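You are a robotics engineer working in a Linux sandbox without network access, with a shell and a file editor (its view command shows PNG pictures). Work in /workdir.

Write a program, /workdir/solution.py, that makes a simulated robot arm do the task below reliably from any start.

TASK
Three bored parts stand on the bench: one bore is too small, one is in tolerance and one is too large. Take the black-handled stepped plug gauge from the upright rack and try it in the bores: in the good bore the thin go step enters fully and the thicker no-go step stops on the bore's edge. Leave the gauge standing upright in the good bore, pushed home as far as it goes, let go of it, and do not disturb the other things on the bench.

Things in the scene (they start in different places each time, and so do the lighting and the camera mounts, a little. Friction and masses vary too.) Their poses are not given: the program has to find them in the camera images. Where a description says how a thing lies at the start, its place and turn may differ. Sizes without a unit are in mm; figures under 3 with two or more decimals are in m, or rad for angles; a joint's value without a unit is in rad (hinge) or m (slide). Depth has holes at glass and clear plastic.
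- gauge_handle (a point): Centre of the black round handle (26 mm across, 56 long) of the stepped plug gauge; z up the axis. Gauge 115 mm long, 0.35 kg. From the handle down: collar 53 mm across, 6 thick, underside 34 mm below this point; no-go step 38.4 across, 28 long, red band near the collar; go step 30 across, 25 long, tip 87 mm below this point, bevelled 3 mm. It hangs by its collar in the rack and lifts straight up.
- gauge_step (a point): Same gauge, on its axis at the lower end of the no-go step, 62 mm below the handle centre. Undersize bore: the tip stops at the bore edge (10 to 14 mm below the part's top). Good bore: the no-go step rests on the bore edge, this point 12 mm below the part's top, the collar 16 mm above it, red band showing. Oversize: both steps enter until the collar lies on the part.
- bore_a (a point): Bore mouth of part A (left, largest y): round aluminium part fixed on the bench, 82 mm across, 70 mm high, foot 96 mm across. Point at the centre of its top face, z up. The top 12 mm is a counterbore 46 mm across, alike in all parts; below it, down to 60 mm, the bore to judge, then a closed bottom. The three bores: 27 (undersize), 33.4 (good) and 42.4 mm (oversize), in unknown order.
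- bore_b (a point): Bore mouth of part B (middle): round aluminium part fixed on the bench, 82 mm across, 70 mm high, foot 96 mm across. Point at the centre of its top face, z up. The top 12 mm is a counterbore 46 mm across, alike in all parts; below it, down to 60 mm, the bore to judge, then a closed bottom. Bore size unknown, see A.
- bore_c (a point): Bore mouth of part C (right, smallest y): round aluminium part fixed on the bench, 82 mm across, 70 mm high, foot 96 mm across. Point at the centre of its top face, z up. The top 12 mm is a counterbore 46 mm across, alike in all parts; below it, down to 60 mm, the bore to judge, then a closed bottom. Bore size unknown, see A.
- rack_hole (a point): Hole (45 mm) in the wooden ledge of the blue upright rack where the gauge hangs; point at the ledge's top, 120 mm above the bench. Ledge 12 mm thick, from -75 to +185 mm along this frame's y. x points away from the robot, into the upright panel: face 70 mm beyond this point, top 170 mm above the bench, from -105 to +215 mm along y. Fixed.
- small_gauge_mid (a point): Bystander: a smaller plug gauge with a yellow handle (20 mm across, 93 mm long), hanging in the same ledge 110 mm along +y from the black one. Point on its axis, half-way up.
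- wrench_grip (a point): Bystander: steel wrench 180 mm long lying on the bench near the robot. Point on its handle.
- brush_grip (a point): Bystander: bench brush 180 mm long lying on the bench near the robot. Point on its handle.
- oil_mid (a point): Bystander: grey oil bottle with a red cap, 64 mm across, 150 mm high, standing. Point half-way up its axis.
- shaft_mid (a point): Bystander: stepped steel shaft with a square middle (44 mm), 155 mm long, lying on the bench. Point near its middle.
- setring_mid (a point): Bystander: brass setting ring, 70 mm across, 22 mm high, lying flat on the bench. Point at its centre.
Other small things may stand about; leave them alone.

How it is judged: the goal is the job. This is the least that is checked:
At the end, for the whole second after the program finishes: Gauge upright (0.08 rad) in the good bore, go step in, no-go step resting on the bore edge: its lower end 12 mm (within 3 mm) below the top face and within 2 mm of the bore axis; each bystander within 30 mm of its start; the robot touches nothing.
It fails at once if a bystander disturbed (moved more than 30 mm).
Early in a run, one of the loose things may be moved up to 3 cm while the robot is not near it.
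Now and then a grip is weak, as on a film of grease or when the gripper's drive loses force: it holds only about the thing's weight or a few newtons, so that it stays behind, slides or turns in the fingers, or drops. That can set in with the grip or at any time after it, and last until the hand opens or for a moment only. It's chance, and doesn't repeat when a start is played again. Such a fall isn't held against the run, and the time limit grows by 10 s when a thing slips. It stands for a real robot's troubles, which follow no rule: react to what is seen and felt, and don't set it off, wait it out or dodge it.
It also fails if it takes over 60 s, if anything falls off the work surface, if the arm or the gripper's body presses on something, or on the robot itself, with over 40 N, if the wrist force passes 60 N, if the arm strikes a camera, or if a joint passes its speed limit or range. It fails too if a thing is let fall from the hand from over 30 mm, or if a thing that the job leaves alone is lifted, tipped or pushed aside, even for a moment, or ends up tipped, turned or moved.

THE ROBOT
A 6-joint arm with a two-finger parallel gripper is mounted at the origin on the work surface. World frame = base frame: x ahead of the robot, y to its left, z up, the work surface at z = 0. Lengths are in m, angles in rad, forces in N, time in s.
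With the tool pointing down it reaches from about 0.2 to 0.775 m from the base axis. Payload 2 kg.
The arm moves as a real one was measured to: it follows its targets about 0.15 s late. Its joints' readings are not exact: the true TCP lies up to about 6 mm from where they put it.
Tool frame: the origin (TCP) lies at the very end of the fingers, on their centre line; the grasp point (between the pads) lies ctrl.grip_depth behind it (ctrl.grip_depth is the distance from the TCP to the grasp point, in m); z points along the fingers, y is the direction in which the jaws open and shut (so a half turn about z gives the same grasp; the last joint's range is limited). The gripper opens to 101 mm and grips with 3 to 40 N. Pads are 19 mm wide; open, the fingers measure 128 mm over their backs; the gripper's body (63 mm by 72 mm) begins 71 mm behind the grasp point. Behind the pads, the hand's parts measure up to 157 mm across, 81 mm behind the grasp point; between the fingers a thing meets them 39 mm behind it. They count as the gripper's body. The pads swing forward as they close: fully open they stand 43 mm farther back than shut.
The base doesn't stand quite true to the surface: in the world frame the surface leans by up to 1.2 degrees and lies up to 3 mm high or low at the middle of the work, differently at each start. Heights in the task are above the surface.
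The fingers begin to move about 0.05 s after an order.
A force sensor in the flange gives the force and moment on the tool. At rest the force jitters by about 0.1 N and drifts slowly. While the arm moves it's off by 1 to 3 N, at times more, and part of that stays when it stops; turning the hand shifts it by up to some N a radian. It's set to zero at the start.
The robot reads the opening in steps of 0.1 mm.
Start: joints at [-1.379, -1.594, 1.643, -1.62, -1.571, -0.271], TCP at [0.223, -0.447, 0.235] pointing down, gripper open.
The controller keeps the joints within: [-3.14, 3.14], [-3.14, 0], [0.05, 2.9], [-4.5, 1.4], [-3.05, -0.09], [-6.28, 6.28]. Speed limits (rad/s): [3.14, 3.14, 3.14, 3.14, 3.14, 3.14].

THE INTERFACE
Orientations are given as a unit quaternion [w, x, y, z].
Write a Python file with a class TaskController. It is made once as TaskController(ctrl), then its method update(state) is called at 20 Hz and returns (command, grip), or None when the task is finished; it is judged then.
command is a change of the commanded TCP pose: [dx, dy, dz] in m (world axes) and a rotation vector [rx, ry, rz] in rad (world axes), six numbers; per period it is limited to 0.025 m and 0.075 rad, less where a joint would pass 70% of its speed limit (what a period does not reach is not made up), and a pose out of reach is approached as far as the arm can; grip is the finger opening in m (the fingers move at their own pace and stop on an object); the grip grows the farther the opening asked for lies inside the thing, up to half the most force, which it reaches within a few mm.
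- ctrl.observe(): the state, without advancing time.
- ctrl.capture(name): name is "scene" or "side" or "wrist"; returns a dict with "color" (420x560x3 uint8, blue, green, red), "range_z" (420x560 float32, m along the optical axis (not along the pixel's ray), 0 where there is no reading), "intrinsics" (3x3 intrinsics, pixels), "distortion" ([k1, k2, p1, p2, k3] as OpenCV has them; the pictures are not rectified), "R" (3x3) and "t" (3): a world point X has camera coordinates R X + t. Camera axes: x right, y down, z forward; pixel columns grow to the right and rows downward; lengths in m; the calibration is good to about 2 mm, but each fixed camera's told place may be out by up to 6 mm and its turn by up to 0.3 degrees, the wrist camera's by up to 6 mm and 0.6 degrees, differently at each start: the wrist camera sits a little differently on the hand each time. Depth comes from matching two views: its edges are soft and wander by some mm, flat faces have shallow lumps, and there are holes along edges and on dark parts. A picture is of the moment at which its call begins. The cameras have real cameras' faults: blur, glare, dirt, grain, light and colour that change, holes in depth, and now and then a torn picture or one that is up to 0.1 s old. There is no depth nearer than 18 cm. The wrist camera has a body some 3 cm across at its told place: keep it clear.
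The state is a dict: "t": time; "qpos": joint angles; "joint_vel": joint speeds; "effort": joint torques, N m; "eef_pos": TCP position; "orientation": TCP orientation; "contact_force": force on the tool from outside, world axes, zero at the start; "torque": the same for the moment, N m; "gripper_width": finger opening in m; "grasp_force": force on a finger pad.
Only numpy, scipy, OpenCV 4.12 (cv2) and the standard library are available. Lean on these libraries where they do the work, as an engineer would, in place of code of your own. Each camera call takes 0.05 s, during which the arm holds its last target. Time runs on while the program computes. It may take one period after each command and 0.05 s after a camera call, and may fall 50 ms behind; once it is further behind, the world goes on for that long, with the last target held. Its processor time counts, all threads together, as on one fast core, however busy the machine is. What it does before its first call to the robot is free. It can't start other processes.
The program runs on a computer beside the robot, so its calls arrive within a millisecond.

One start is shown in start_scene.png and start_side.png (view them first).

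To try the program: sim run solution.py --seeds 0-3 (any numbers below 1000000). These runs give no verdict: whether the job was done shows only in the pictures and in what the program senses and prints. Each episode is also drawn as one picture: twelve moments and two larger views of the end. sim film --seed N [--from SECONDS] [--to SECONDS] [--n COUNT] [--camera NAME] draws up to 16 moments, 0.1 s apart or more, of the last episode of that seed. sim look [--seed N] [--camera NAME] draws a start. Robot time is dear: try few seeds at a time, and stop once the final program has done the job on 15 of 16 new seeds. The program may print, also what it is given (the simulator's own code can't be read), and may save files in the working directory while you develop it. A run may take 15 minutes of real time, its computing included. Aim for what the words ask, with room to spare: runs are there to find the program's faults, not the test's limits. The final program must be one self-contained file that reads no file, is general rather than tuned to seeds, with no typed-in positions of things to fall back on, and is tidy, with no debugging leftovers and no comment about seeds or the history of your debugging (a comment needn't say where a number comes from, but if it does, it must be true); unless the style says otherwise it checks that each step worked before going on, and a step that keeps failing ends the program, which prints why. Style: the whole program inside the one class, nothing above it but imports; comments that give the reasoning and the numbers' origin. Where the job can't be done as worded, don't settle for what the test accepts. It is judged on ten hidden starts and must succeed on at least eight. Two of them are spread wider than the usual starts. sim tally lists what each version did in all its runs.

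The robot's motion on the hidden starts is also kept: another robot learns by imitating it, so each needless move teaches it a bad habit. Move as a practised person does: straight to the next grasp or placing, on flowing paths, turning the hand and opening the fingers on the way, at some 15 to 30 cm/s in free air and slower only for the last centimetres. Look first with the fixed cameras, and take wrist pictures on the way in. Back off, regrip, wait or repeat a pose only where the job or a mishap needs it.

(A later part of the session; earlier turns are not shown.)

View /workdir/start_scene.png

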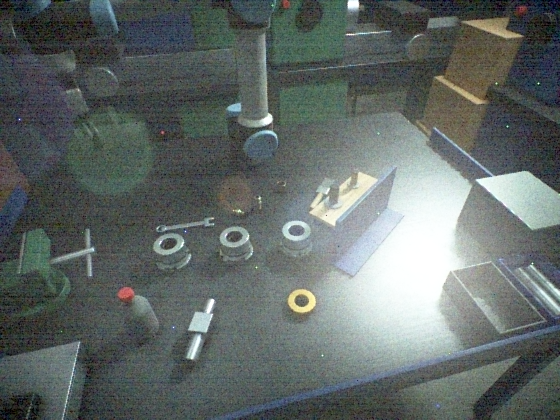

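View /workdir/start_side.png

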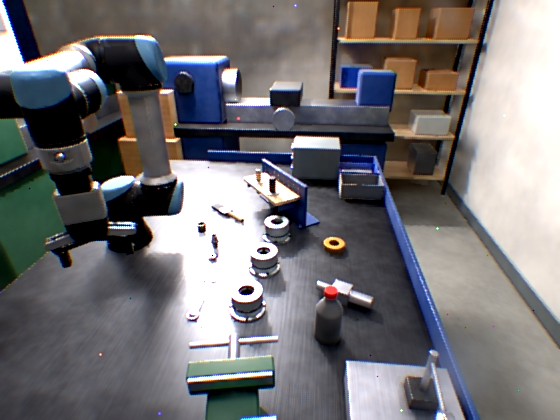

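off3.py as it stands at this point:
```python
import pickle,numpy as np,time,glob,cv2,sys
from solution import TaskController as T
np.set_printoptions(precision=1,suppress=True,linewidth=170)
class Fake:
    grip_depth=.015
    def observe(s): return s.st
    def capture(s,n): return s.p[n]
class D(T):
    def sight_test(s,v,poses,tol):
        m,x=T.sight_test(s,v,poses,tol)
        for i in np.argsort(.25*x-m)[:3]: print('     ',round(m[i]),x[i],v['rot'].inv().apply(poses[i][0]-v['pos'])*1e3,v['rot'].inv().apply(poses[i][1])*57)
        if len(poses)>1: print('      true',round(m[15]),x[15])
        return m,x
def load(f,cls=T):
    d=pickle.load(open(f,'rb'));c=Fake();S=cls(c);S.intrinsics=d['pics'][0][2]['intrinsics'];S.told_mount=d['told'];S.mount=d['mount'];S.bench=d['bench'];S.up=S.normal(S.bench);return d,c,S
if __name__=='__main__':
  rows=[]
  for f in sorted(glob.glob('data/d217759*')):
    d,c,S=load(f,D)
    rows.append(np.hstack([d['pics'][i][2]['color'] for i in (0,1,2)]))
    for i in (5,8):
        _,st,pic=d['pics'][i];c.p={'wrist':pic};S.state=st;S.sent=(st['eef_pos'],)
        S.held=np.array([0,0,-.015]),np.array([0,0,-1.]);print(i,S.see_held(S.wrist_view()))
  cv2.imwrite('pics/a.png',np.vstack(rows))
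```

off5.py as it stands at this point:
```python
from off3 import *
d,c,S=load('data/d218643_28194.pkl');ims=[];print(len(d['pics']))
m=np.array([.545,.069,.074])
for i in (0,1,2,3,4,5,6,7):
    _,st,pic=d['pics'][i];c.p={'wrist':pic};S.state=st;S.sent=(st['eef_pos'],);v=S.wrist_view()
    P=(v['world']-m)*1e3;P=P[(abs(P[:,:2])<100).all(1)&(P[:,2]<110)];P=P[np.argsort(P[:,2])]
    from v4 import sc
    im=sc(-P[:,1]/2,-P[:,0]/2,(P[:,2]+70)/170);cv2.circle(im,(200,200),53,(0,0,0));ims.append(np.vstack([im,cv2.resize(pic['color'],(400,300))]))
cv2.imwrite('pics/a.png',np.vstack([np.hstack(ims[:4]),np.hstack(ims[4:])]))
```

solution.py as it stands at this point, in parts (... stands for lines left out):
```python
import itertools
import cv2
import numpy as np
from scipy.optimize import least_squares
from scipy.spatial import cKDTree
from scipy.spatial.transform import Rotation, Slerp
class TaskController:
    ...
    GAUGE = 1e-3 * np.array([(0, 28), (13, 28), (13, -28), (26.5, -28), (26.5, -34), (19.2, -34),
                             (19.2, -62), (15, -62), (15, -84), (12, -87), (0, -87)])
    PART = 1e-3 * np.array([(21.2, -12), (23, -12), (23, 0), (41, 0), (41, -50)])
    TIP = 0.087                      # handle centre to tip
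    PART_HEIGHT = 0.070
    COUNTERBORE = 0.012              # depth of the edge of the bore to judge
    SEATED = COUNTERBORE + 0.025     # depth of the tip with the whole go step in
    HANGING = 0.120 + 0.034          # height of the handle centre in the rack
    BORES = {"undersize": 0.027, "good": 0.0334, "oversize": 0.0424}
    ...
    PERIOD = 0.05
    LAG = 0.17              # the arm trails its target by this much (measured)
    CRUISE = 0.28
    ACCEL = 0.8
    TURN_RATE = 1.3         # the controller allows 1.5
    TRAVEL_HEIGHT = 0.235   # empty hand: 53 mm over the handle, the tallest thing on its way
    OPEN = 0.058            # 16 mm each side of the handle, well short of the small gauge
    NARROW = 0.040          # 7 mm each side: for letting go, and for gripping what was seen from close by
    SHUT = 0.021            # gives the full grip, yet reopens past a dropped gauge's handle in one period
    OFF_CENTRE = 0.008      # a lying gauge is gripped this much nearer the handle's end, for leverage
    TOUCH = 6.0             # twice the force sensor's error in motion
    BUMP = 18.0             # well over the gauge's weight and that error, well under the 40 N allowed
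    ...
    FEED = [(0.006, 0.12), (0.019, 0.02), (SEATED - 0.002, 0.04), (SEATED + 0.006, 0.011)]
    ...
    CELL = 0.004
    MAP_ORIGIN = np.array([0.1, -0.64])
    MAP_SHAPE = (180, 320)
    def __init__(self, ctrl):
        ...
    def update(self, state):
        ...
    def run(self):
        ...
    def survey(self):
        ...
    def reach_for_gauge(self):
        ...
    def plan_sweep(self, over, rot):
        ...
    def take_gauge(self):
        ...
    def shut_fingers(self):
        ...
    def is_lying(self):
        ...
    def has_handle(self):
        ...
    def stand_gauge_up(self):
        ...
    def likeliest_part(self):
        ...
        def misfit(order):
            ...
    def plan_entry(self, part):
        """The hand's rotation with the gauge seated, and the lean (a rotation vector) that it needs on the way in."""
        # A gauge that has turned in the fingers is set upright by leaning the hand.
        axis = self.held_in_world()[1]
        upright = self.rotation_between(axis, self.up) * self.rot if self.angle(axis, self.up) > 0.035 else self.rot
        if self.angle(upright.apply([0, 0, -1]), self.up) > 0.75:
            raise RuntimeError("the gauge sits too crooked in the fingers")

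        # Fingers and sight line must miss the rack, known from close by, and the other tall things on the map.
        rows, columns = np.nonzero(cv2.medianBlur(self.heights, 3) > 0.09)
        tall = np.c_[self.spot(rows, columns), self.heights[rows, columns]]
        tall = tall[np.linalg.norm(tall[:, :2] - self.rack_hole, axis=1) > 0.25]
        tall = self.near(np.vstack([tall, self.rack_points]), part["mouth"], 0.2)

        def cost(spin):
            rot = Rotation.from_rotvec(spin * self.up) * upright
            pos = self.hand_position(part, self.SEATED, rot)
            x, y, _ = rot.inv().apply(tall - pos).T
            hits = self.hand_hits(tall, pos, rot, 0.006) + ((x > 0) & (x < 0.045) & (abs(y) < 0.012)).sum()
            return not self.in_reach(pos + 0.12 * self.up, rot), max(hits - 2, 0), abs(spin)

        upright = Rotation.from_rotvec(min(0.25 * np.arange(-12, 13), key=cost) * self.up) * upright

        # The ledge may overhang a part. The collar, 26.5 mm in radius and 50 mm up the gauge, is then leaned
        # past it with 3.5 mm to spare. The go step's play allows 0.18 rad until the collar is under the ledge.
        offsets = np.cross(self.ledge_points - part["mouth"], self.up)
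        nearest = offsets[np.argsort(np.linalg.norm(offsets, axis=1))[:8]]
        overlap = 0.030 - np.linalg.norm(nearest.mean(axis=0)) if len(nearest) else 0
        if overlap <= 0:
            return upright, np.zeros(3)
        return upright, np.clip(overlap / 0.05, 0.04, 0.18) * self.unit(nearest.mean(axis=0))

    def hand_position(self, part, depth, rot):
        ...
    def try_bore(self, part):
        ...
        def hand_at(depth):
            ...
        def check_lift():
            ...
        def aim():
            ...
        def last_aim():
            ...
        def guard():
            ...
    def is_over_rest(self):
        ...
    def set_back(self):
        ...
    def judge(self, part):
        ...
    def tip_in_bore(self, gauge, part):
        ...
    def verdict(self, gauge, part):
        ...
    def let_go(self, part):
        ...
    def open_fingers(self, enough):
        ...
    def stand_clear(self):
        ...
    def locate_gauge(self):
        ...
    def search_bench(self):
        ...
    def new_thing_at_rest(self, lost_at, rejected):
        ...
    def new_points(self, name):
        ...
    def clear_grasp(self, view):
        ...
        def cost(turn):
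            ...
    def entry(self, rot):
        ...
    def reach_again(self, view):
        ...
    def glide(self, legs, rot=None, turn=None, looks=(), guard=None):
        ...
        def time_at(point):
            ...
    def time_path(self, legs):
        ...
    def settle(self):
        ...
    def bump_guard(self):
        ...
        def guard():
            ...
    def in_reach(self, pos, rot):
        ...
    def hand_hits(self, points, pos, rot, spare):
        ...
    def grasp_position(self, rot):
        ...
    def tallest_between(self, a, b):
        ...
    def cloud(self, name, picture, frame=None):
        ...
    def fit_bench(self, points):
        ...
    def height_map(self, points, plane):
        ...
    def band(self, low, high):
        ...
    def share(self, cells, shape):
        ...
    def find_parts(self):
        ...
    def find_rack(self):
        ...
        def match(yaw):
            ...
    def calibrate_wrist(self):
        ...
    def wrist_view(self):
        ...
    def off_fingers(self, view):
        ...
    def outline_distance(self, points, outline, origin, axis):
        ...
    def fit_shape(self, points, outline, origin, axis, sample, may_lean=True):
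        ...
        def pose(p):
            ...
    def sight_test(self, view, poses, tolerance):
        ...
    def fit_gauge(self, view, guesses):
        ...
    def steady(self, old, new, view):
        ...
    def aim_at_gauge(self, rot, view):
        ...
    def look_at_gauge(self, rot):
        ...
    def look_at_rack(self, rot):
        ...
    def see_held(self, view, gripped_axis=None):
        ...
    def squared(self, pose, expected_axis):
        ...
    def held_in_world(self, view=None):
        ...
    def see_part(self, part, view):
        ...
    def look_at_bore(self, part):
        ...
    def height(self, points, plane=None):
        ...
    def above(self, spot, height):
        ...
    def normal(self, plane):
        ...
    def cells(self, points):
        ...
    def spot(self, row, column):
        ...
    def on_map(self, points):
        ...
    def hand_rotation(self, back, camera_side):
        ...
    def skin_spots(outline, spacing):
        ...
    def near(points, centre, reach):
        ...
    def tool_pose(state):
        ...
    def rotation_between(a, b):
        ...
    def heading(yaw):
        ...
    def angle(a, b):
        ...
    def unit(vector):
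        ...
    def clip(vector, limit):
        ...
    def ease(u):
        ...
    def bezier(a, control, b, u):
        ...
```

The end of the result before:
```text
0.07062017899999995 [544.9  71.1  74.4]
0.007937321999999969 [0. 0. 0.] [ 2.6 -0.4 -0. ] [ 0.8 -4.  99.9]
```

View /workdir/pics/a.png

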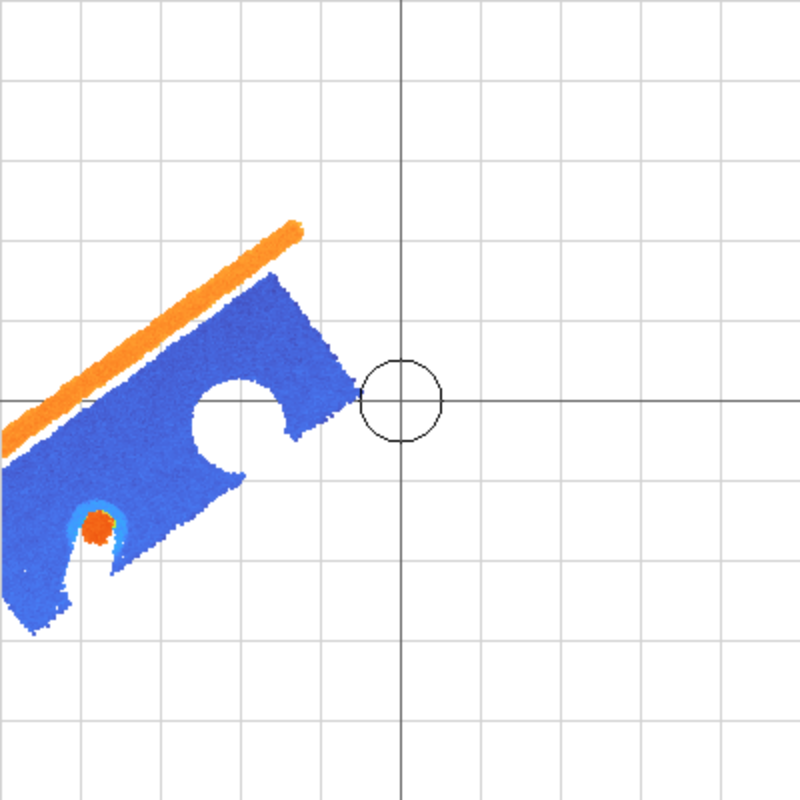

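```bash
cd /workdir; python3 - <<'E'
s=open('solution.py').read()
def rep(a,b):
    global s
    assert a in s,a
    s=s.replace(a,b)
rep('''        # past it with 3.5 mm to spare. The go step's play allows 0.18 rad until the collar is under the ledge.
''','''        # past it with 5.5 mm to spare, as depth rounds the ledge's corner off by about 2. The go step's play
        # allows 0.18 rad until the collar is under the ledge.
''');rep("[:8]]","[:5]]");rep("overlap = 0.030","overlap = 0.032")
open('solution.py','w').write(s)
E
cat > inj3.py <<'E'

Logged=TaskController
class TaskController(Logged):
    def plan_entry(s,p):
        u,l=Logged.plan_entry(s,p)
        if l.any(): return u,l
        return Rotation.from_rotvec(-1.0*s.up)*u,0.18*s.unit(np.cross([.5,1,0],s.up))
E
cat solution.py devtail.py inj3.py > dev.py; sim run dev.py --seeds 25,27 | grep -v aim
```

```text
seed 25: ran (9.64 s, 0.24 s of it while the program computed)
  peaks (forces smoothed over 0.04 s; joint_speed as a share of its limit): {'wrist_N': 7.84, 'joint_speed': 0.24}
  printed:
     1.54 part C [ 385.9 -266.6   77.8] [ 388.4 -261.3   77.8] ang 7
     2.39 part B [525.1 -88.4  74.8] [526.1 -86.1  74.8] ang 13
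     2.74 part A [545.   68.9  73.6] [543.3  65.4  73.6] ang 6
     2.99 part A [544.7  69.5  73.6] [542.9  65.7  73.9] ang 16
     3.34 part A [544.5  70.9  73.4] [544.5  70.8  74.7] ang 29
     3.74 glide end None [529.3 172.7 142.3]
     4.14 entry spin 0 [ 4.8 -0.8 -0.1]
     4.59 held True [  0.2   0.2 -14.1] [0. 0.] F [ 0.6  0.9 -4.2] 18.4 fx 11.5 fz 0.6
     5.14 part A [544.4  70.3  73.8] [544.3  70.8  73.8] ang 23
     5.14 held True [  0.3   0.  -14. ] [0. 0.] F [ 0.1 -0.7 -2.9] 18.4 fx 11.4 fz 2.2
     5.59 part A [544.6  68.5  73.5] [544.6  68.6  73.8] ang 15
     5.59 held True [  0.2   0.  -14.1] [0. 0.] F [ 0.4 -0.3 -2.8] 18.4 fx 11.6 fz 2.9
     6.69 glide end None [544.3  62.6 121.3]
     7.34 glide end stopped [545.1  68.6 107.7]
     7.44 held True [  0.1  -0.2 -14.1] [0. 0.] F [-2.6  1.1  9.3] 19.5 fx 11.5 fz 3.4
     7.44 part A [544.9  68.8  73.1] [544.9  68.8  73.1] ang 24
     7.44 verdict good [ -0.9  -0.2 -37.1] collar [-0.4  0.  -0.1] tilt 0.0
     8.19 glide end None [545.9  69.  166. ]
     8.34 part A [544.6  69.1  73.4] [544.6  69.1  73.3] ang 20
     8.34 verdict good [ -1.   -0.1 -37.2] collar [-0.4  0.1 -0.2] tilt 0.0
    The gauge is seated in part A, the good bore: tip 37.2 mm deep, 0.4 mm off the axis.
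    data/d218841_31462 [('A', array([33.8]), None), ('B', array([26.8]), None), ('C', array([42.3]), None)] mount [-4.4 -2.2 -0.3]
seed 27: ran (13.59 s, 0.29 s of it while the program computed)
  peaks (forces smoothed over 0.04 s; joint_speed as a share of its limit): {'wrist_N': 8.19, 'joint_speed': 0.4}
  printed:
     1.79 part C [ 388.2 -229.8   71.4] [ 392.  -221.2   71.4] ang 12
     2.79 part A [439.1  68.5  75.6] [439.4  70.4  75.5] ang 18
     2.99 part B [580.7 -40.1  75.8] [581.4 -33.9  75.8] ang 28
     4.09 glide end None [470.4 261.2 147. ]
     4.49 entry spin 0 [0. 0. 0.]
     4.94 held True [  0.5  -0.8 -14.4] [0. 0.] F [-1.6  2.9 -4.2] 18.4 fx 11.6 fz 1.5
     6.19 part B [581.  -42.1  75.8] [578.6 -34.9  75.9] ang 9
     6.19 held True [  0.4  -0.7 -14.5] [0. 0.] F [-0.6  2.1 -4.1] 18.5 fx 11.6 fz 0.4
     6.69 part B [580.9 -42.4  75.6] [580.9 -42.4  76. ] ang 19
     6.69 held True [  0.4  -1.1 -14.5] [0. 0.] F [-0.5  2.  -3.9] 18.5 fx 11.5 fz 1.8
     7.79 glide end stopped [573.6 -55.1 120.5]
     7.89 held True [  0.5  -0.5 -14.4] [0. 0.] F [ 3.7  3.5 -3.4] 18.8 fx 11.4 fz 0.4
     7.89 part B [580.7 -42.9  75.5] [580.7 -42.9  75.6] ang 25
     7.89 verdict None [  0.5   0.5 -23.2] collar [-4.7 -9.5 12.7] tilt 10.4
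    Part B: the gauge caught on the way in.
     7.89 entry spin 10 [0. 0. 0.]
     9.54 part B [580.9 -43.4  75.4] [580.8 -43.4  75.6] ang 28
     9.54 held True [  0.4  -0.8 -14.5] [0. 0.] F [-1.3 -1.  -2.5] 18.8 fx 11.4 fz 0.3
    10.59 glide end None [573.7 -55.1 118.9]
    11.29 glide end stopped [579.7 -43.3 109.3]
    11.39 held True [  0.2  -0.5 -14.6] [0. 0.] F [-3.6 -0.9  9.4] 20.1 fx 11.6 fz 2.1
    11.39 part B [581.1 -43.   75.2] [581.1 -43.   75.2] ang 24
    11.39 verdict good [  0.3   0.3 -36.9] collar [-0.3 -0.2  0.1] tilt 0.1
    12.14 glide end None [578.9 -44.  168.2]
    12.29 part B [580.6 -42.8  75.6] [580.6 -42.8  75.5] ang 19
    12.29 verdict good [  0.8  -0.3 -37. ] collar [ 0.3 -0.8 -0. ] tilt 0.0
    The gauge is seated in part B, the good bore: tip 37.0 mm deep, 0.8 mm off the axis.
    data/d218841_31464 [('A', array([41.2]), None), ('B', array([32.]), None), ('C', array([28.1]), None)] mount [-1.8  3.7  3. ]
seed 25 drawn, picture: /workdir/pics/film_41_25.png
seed 27 drawn, picture: /workdir/pics/film_41_27.png
2 run
```

```bash
cd /workdir; python3 - <<'E'
s=open('solution.py').read()
def rep(a,b):
    global s
    assert a in s,a
    s=s.replace(a,b)
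rep('''The go step's play
        # allows 0.18 rad until the collar is under the ledge.''','''Beyond 0.13 rad
        # the no-go step would touch the counterbore's rim.''');rep("0.04, 0.18)","0.04, 0.13)")
open('solution.py','w').write(s)
E
awk 'length>120{print FNR}' solution.py; sim run solution.py --seeds 100-107 | grep -v drawn
```

```text
seed 100: ran (10.41 s, 0.26 s of it while the program computed)
  peaks (forces smoothed over 0.04 s; joint_speed as a share of its limit): {'wrist_N': 9.63, 'joint_speed': 0.25}
  printed:
    The gauge is seated in part A, the good bore: tip 36.9 mm deep, 0.5 mm off the axis.
seed 101: ran (10.97 s, 0.28 s of it while the program computed)
  peaks (forces smoothed over 0.04 s; joint_speed as a share of its limit): {'wrist_N': 6.56, 'joint_speed': 0.24}
  printed:
    The gauge is seated in part A, the good bore: tip 37.2 mm deep, 0.3 mm off the axis.
seed 102: ran (11.11 s, 0.26 s of it while the program computed)
  peaks (forces smoothed over 0.04 s; joint_speed as a share of its limit): {'wrist_N': 5.78, 'joint_speed': 0.21}
  printed:
    The gauge is seated in part C, the good bore: tip 36.7 mm deep, 0.9 mm off the axis.
seed 103: ran (10.95 s, 0.25 s of it while the program computed)
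  peaks (forces smoothed over 0.04 s; joint_speed as a share of its limit): {'wrist_N': 5.86, 'joint_speed': 0.2}
  printed:
    The gauge is seated in part B, the good bore: tip 37.0 mm deep, 0.3 mm off the axis.
seed 104: ran (10.84 s, 0.29 s of it while the program computed)
  peaks (forces smoothed over 0.04 s; joint_speed as a share of its limit): {'wrist_N': 12.2, 'joint_speed': 0.26}
  printed:
    The gauge is seated in part A, the good bore: tip 37.1 mm deep, 0.5 mm off the axis.
seed 105: ran (10.93 s, 0.28 s of it while the program computed)
  peaks (forces smoothed over 0.04 s; joint_speed as a share of its limit): {'wrist_N': 9.96, 'joint_speed': 0.26}
  printed:
    The gauge is seated in part C, the good bore: tip 36.8 mm deep, 0.4 mm off the axis.
seed 106: ran (9.97 s, 0.28 s of it while the program computed)
  peaks (forces smoothed over 0.04 s; joint_speed as a share of its limit): {'wrist_N': 11.06, 'joint_speed': 0.22}
  printed:
    The gauge is seated in part A, the good bore: tip 37.1 mm deep, 0.3 mm off the axis.
seed 107: ran (10.17 s, 0.23 s of it while the program computed)
  peaks (forces smoothed over 0.04 s; joint_speed as a share of its limit): {'wrist_N': 5.39, 'joint_speed': 0.24}
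  printed:
    The gauge is seated in part B, the good bore: tip 37.0 mm deep, 0.5 mm off the axis.
8 run
```

```bash
cd /workdir; sim run solution.py --seeds 108-115 | grep -v drawn; python3 - <<'E'
import cv2,glob,numpy as np
ims=[]
for s in range(100,116):
    f=sorted(glob.glob('pics/film_*_%d.png'%s))[-1];im=cv2.imread(f)[675:];t=np.hstack([cv2.resize(im[:330,150:500],(240,226)),cv2.resize(im[150:360,830:1070],(260,226))]);cv2.putText(t,str(s),(5,220),0,.6,(0,255,255),2);ims.append(t)
cv2.imwrite('pics/a.png',np.vstack([np.hstack(ims[i:i+4]) for i in range(0,16,4)]))
E
```

View /workdir/pics/a.png

```text
seed 108: ran (11.52 s, 0.28 s of it while the program computed)
  peaks (forces smoothed over 0.04 s; joint_speed as a share of its limit): {'wrist_N': 8.52, 'joint_speed': 0.24}
  printed:
    The gauge is seated in part C, the good bore: tip 36.7 mm deep, 0.8 mm off the axis.
seed 109: ran (10.43 s, 0.23 s of it while the program computed)
  peaks (forces smoothed over 0.04 s; joint_speed as a share of its limit): {'wrist_N': 8.07, 'joint_speed': 0.21}
  printed:
    The gauge is seated in part A, the good bore: tip 36.8 mm deep, 0.3 mm off the axis.
seed 110: ran (10.46 s, 0.26 s of it while the program computed)
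  peaks (forces smoothed over 0.04 s; joint_speed as a share of its limit): {'wrist_N': 10.41, 'joint_speed': 0.24}
  printed:
    The gauge is seated in part A, the good bore: tip 36.7 mm deep, 0.2 mm off the axis.
seed 111: ran (10.41 s, 0.26 s of it while the program computed)
  peaks (forces smoothed over 0.04 s; joint_speed as a share of its limit): {'wrist_N': 12.31, 'joint_speed': 0.23}
  printed:
    The gauge is seated in part B, the good bore: tip 36.7 mm deep, 0.4 mm off the axis.
seed 112: ran (10.54 s, 0.24 s of it while the program computed)
  peaks (forces smoothed over 0.04 s; joint_speed as a share of its limit): {'wrist_N': 12.03, 'joint_speed': 0.2}
  printed:
    The gauge is seated in part B, the good bore: tip 37.2 mm deep, 0.8 mm off the axis.
seed 113: ran (10.21 s, 0.26 s of it while the program computed)
  peaks (forces smoothed over 0.04 s; joint_speed as a share of its limit): {'wrist_N': 7.71, 'joint_speed': 0.24}
  printed:
    The gauge is seated in part B, the good bore: tip 37.0 mm deep, 0.8 mm off the axis.
seed 114: ran (10.21 s, 0.26 s of it while the program computed)
  peaks (forces smoothed over 0.04 s; joint_speed as a share of its limit): {'wrist_N': 10.33, 'joint_speed': 0.24}
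  printed:
    The gauge is seated in part A, the good bore: tip 37.1 mm deep, 0.3 mm off the axis.
seed 115: ran (10.57 s, 0.27 s of it while the program computed)
  peaks (forces smoothed over 0.04 s; joint_speed as a share of its limit): {'wrist_N': 8.47, 'joint_speed': 0.27}
  printed:
    The gauge is seated in part B, the good bore: tip 36.9 mm deep, 0.3 mm off the axis.
8 run
```

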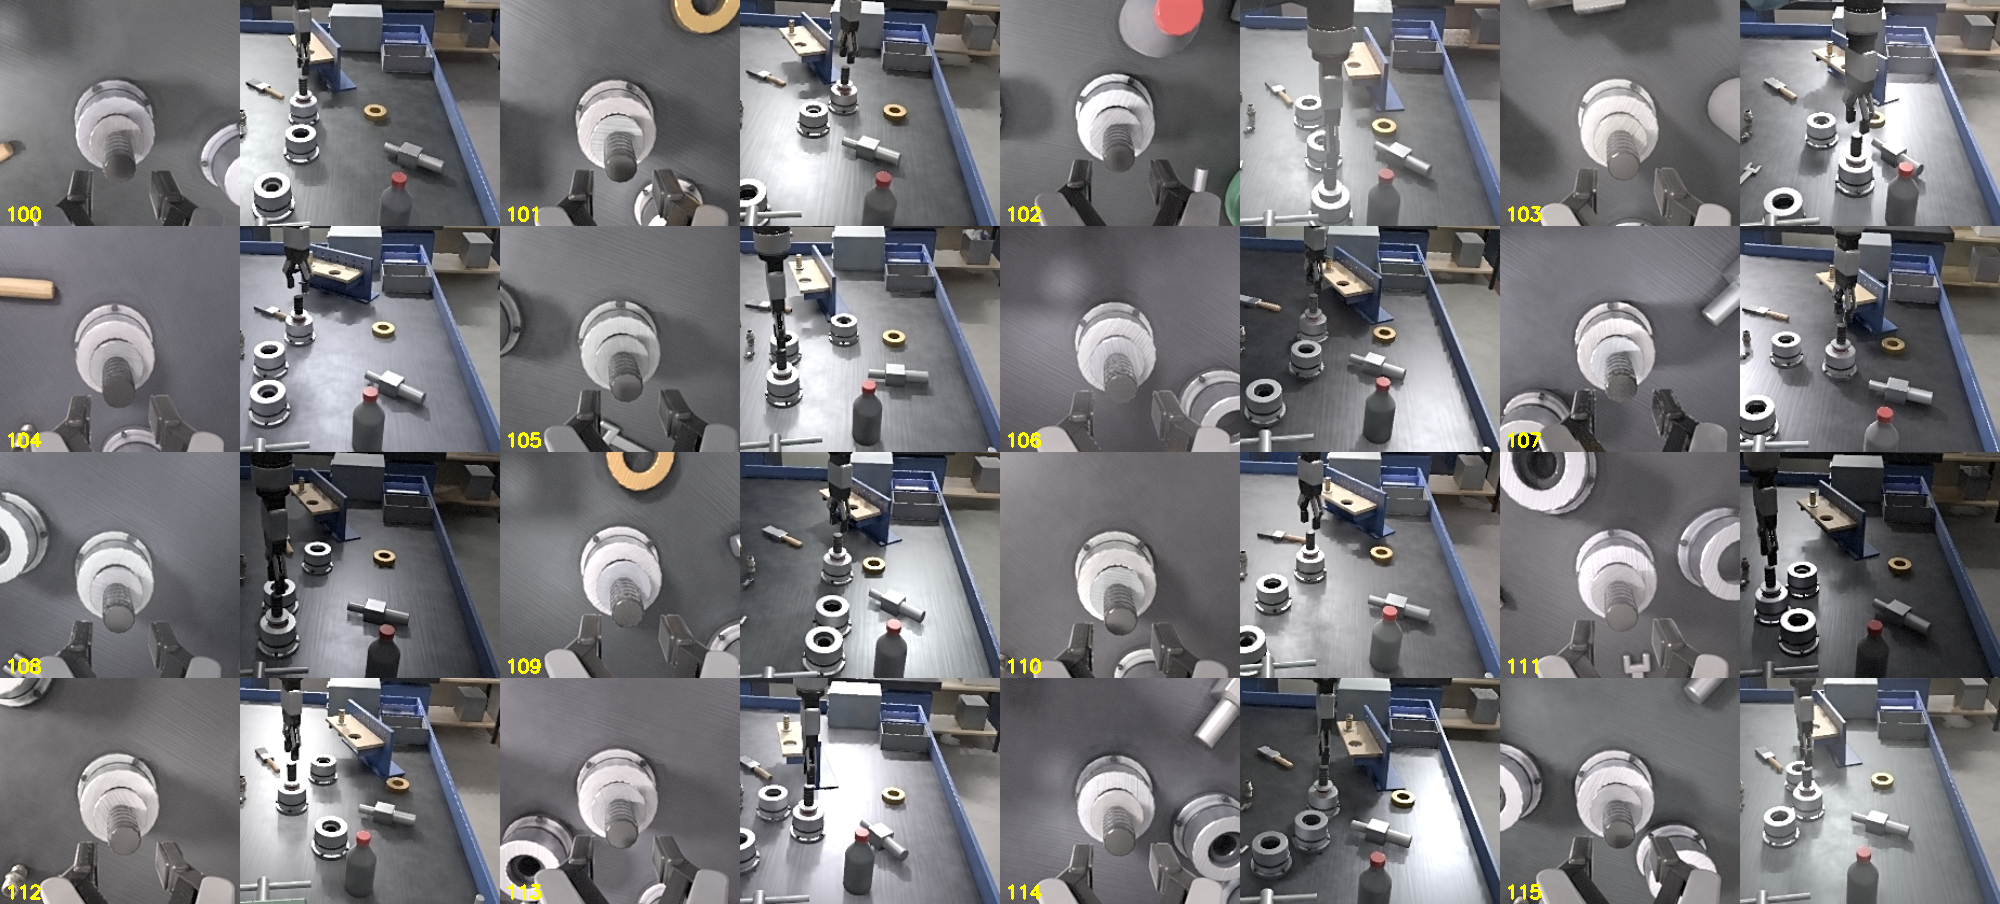

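```bash
cd /workdir; cat > off7.py <<'E'
from off3 import *
from scipy.spatial.transform import Rotation as Ro
for f in ['data/d218399_15816','data/d218399_15819','data/d218400_15818']:
    d,c,S=load(f+'.pkl');pics=d['pics']
    cl=[S.cloud(n,p) for n,p in d['start'].items()];S.heights=np.max([S.height_map(x,S.fit_bench(x)) for x in cl],0)
    S.rack_hole,_=S.find_rack();S.parts=[dict(name='X',mouth=S.above(x,.07),sizes=[],felt=None) for x in S.find_parts()]
    g={'15816':([567.2,-132.3,31.2],[15.1,-96.4,22.1],7.84,13.84,[596,-262]),'15819':([524.7,177.1,38.6],[-92.7,-30.9,21.3],8.61,13.06,[519,66]),'15818':([655.1,-224.4,33.9],[-42,88.2,21.2],10.18,17.73,[578,-60])}[f[-5:]]
    def at(t):
        _,st,p=max((x for x in pics if x[1]['t']<t),key=lambda x:x[1]['t']);c.p={'wrist':p};S.state=dict(st);S.pos,S.rot=S.sent=S.tool_pose(st)
    def drive(gen,lose=None):
        n=0
        try:
            while True:
                next(gen);n+=1;S.sent=S.pos,S.rot;S.state['eef_pos']=S.pos.copy()
                if n==lose:S.state['gripper_width']=.021
        except StopIteration as e: return e.value,n
    at(g[2]);S.gauge=np.array(g[0])/1e3,S.unit(np.array(g[1]));r=drive(S.reach_again(S.wrist_view()))
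    print(f,'regrasp',r,S.pos*1e3,'lean',round(np.degrees(S.angle(S.rot.apply([0,0,-1]),S.up))))
    at(g[3]);ax=Ro.from_rotvec([0,.3,0]).apply([0,0,-1]);S.held=np.array([0,0,-.015])-.008*ax,ax;print('  held',S.see_held(S.wrist_view()),S.held[1]*57)
    part=min(S.parts,key=lambda p:np.linalg.norm(p['mouth'][:2]-np.array(g[4])/1e3));u,l=S.plan_entry(part)
    print('  gauge axis at seat',u.apply(S.held[1])*100,'lean',l,'lost mid-carry ->',drive(S.try_bore(part),20),S.held)
E
python3 off7.py; sim tally | tail -15; sed -n 1,10p solution.py; grep -niE 'seed|dbg|debug|pickle|open\(' solution.py
```

```text
data/d218399_15816 regrasp (True, 61) [ 560.3 -140.4   20.4] lean 33
  held True [-10.3  -0.1 -56.1]
  gauge axis at seat [ -0.3  -1.8 100. ] lean [0. 0. 0.] lost mid-carry -> ('lost', 20) None
data/d218399_15819 regrasp (True, 40) [517.5 174.9  25.3] lean 0
  held True [ -8.    0.1 -56.4]
  gauge axis at seat [ -1.8  -0.6 100. ] lean [0. 0. 0.] lost mid-carry -> ('lost', 20) None
data/d218400_15818 regrasp (True, 82) [ 651.6 -217.4   20.6] lean 0
  held True [-26.5   0.3 -50.5]
  gauge axis at seat [  1.7   0.7 100. ] lean [0. 0. 0.] lost mid-carry -> ('lost', 20) None
version 1, cap0.py: 4 runs, on seeds 0-3; peak wrist force 0 N, highest fall 0 mm, largest shift of a thing to be left alone 0 mm
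version 2, dev1.py: 4 runs, on seeds 4-7; peak wrist force 32 N, highest fall 0 mm, largest shift of a thing to be left alone 0 mm
version 3, dev.py: 4 runs, on seeds 4-7; peak wrist force 9 N, highest fall 0 mm, largest shift of a thing to be left alone 0 mm
version 4, dev.py: 6 runs, on seeds 8-13; peak wrist force 1 N, highest fall 0 mm, largest shift of a thing to be left alone 0 mm
version 5, dev.py: 4 runs, on seeds 8-11; peak wrist force 12 N, highest fall 6 mm, largest shift of a thing to be left alone 0 mm
version 6, dev.py: 3 runs, on seeds 12-14; peak wrist force 9 N, highest fall 125 mm, largest shift of a thing to be left alone 0 mm
version 7, dev.py: 5 runs, on seeds 15-19; peak wrist force 68 N, highest fall 125 mm, largest shift of a thing to be left alone 0 mm
version 8, dev.py: 5 runs, on seeds 15,18,20-22; peak wrist force 12 N, highest fall 117 mm, largest shift of a thing to be left alone 4 mm
version 9, dev.py: 2 runs, on seeds 23-24; peak wrist force 14 N, highest fall 0 mm, largest shift of a thing to be left alone 0 mm
version 10, dev.py: 2 runs, on seeds 25-26; peak wrist force 20 N, highest fall 0 mm, largest shift of a thing to be left alone 0 mm
version 11, dev.py: 2 runs, on seeds 25,27; peak wrist force 8 N, highest fall 0 mm, largest shift of a thing to be left alone 0 mm
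version 12, solution.py as it stands: 16 runs, on seeds 100-115; peak wrist force 12 N, highest fall 0 mm, largest shift of a thing to be left alone 0 mm
import itertools

import cv2
import numpy as np
from scipy.optimize import least_squares
from scipy.spatial import cKDTree
from scipy.spatial.transform import Rotation, Slerp


class TaskController:
```

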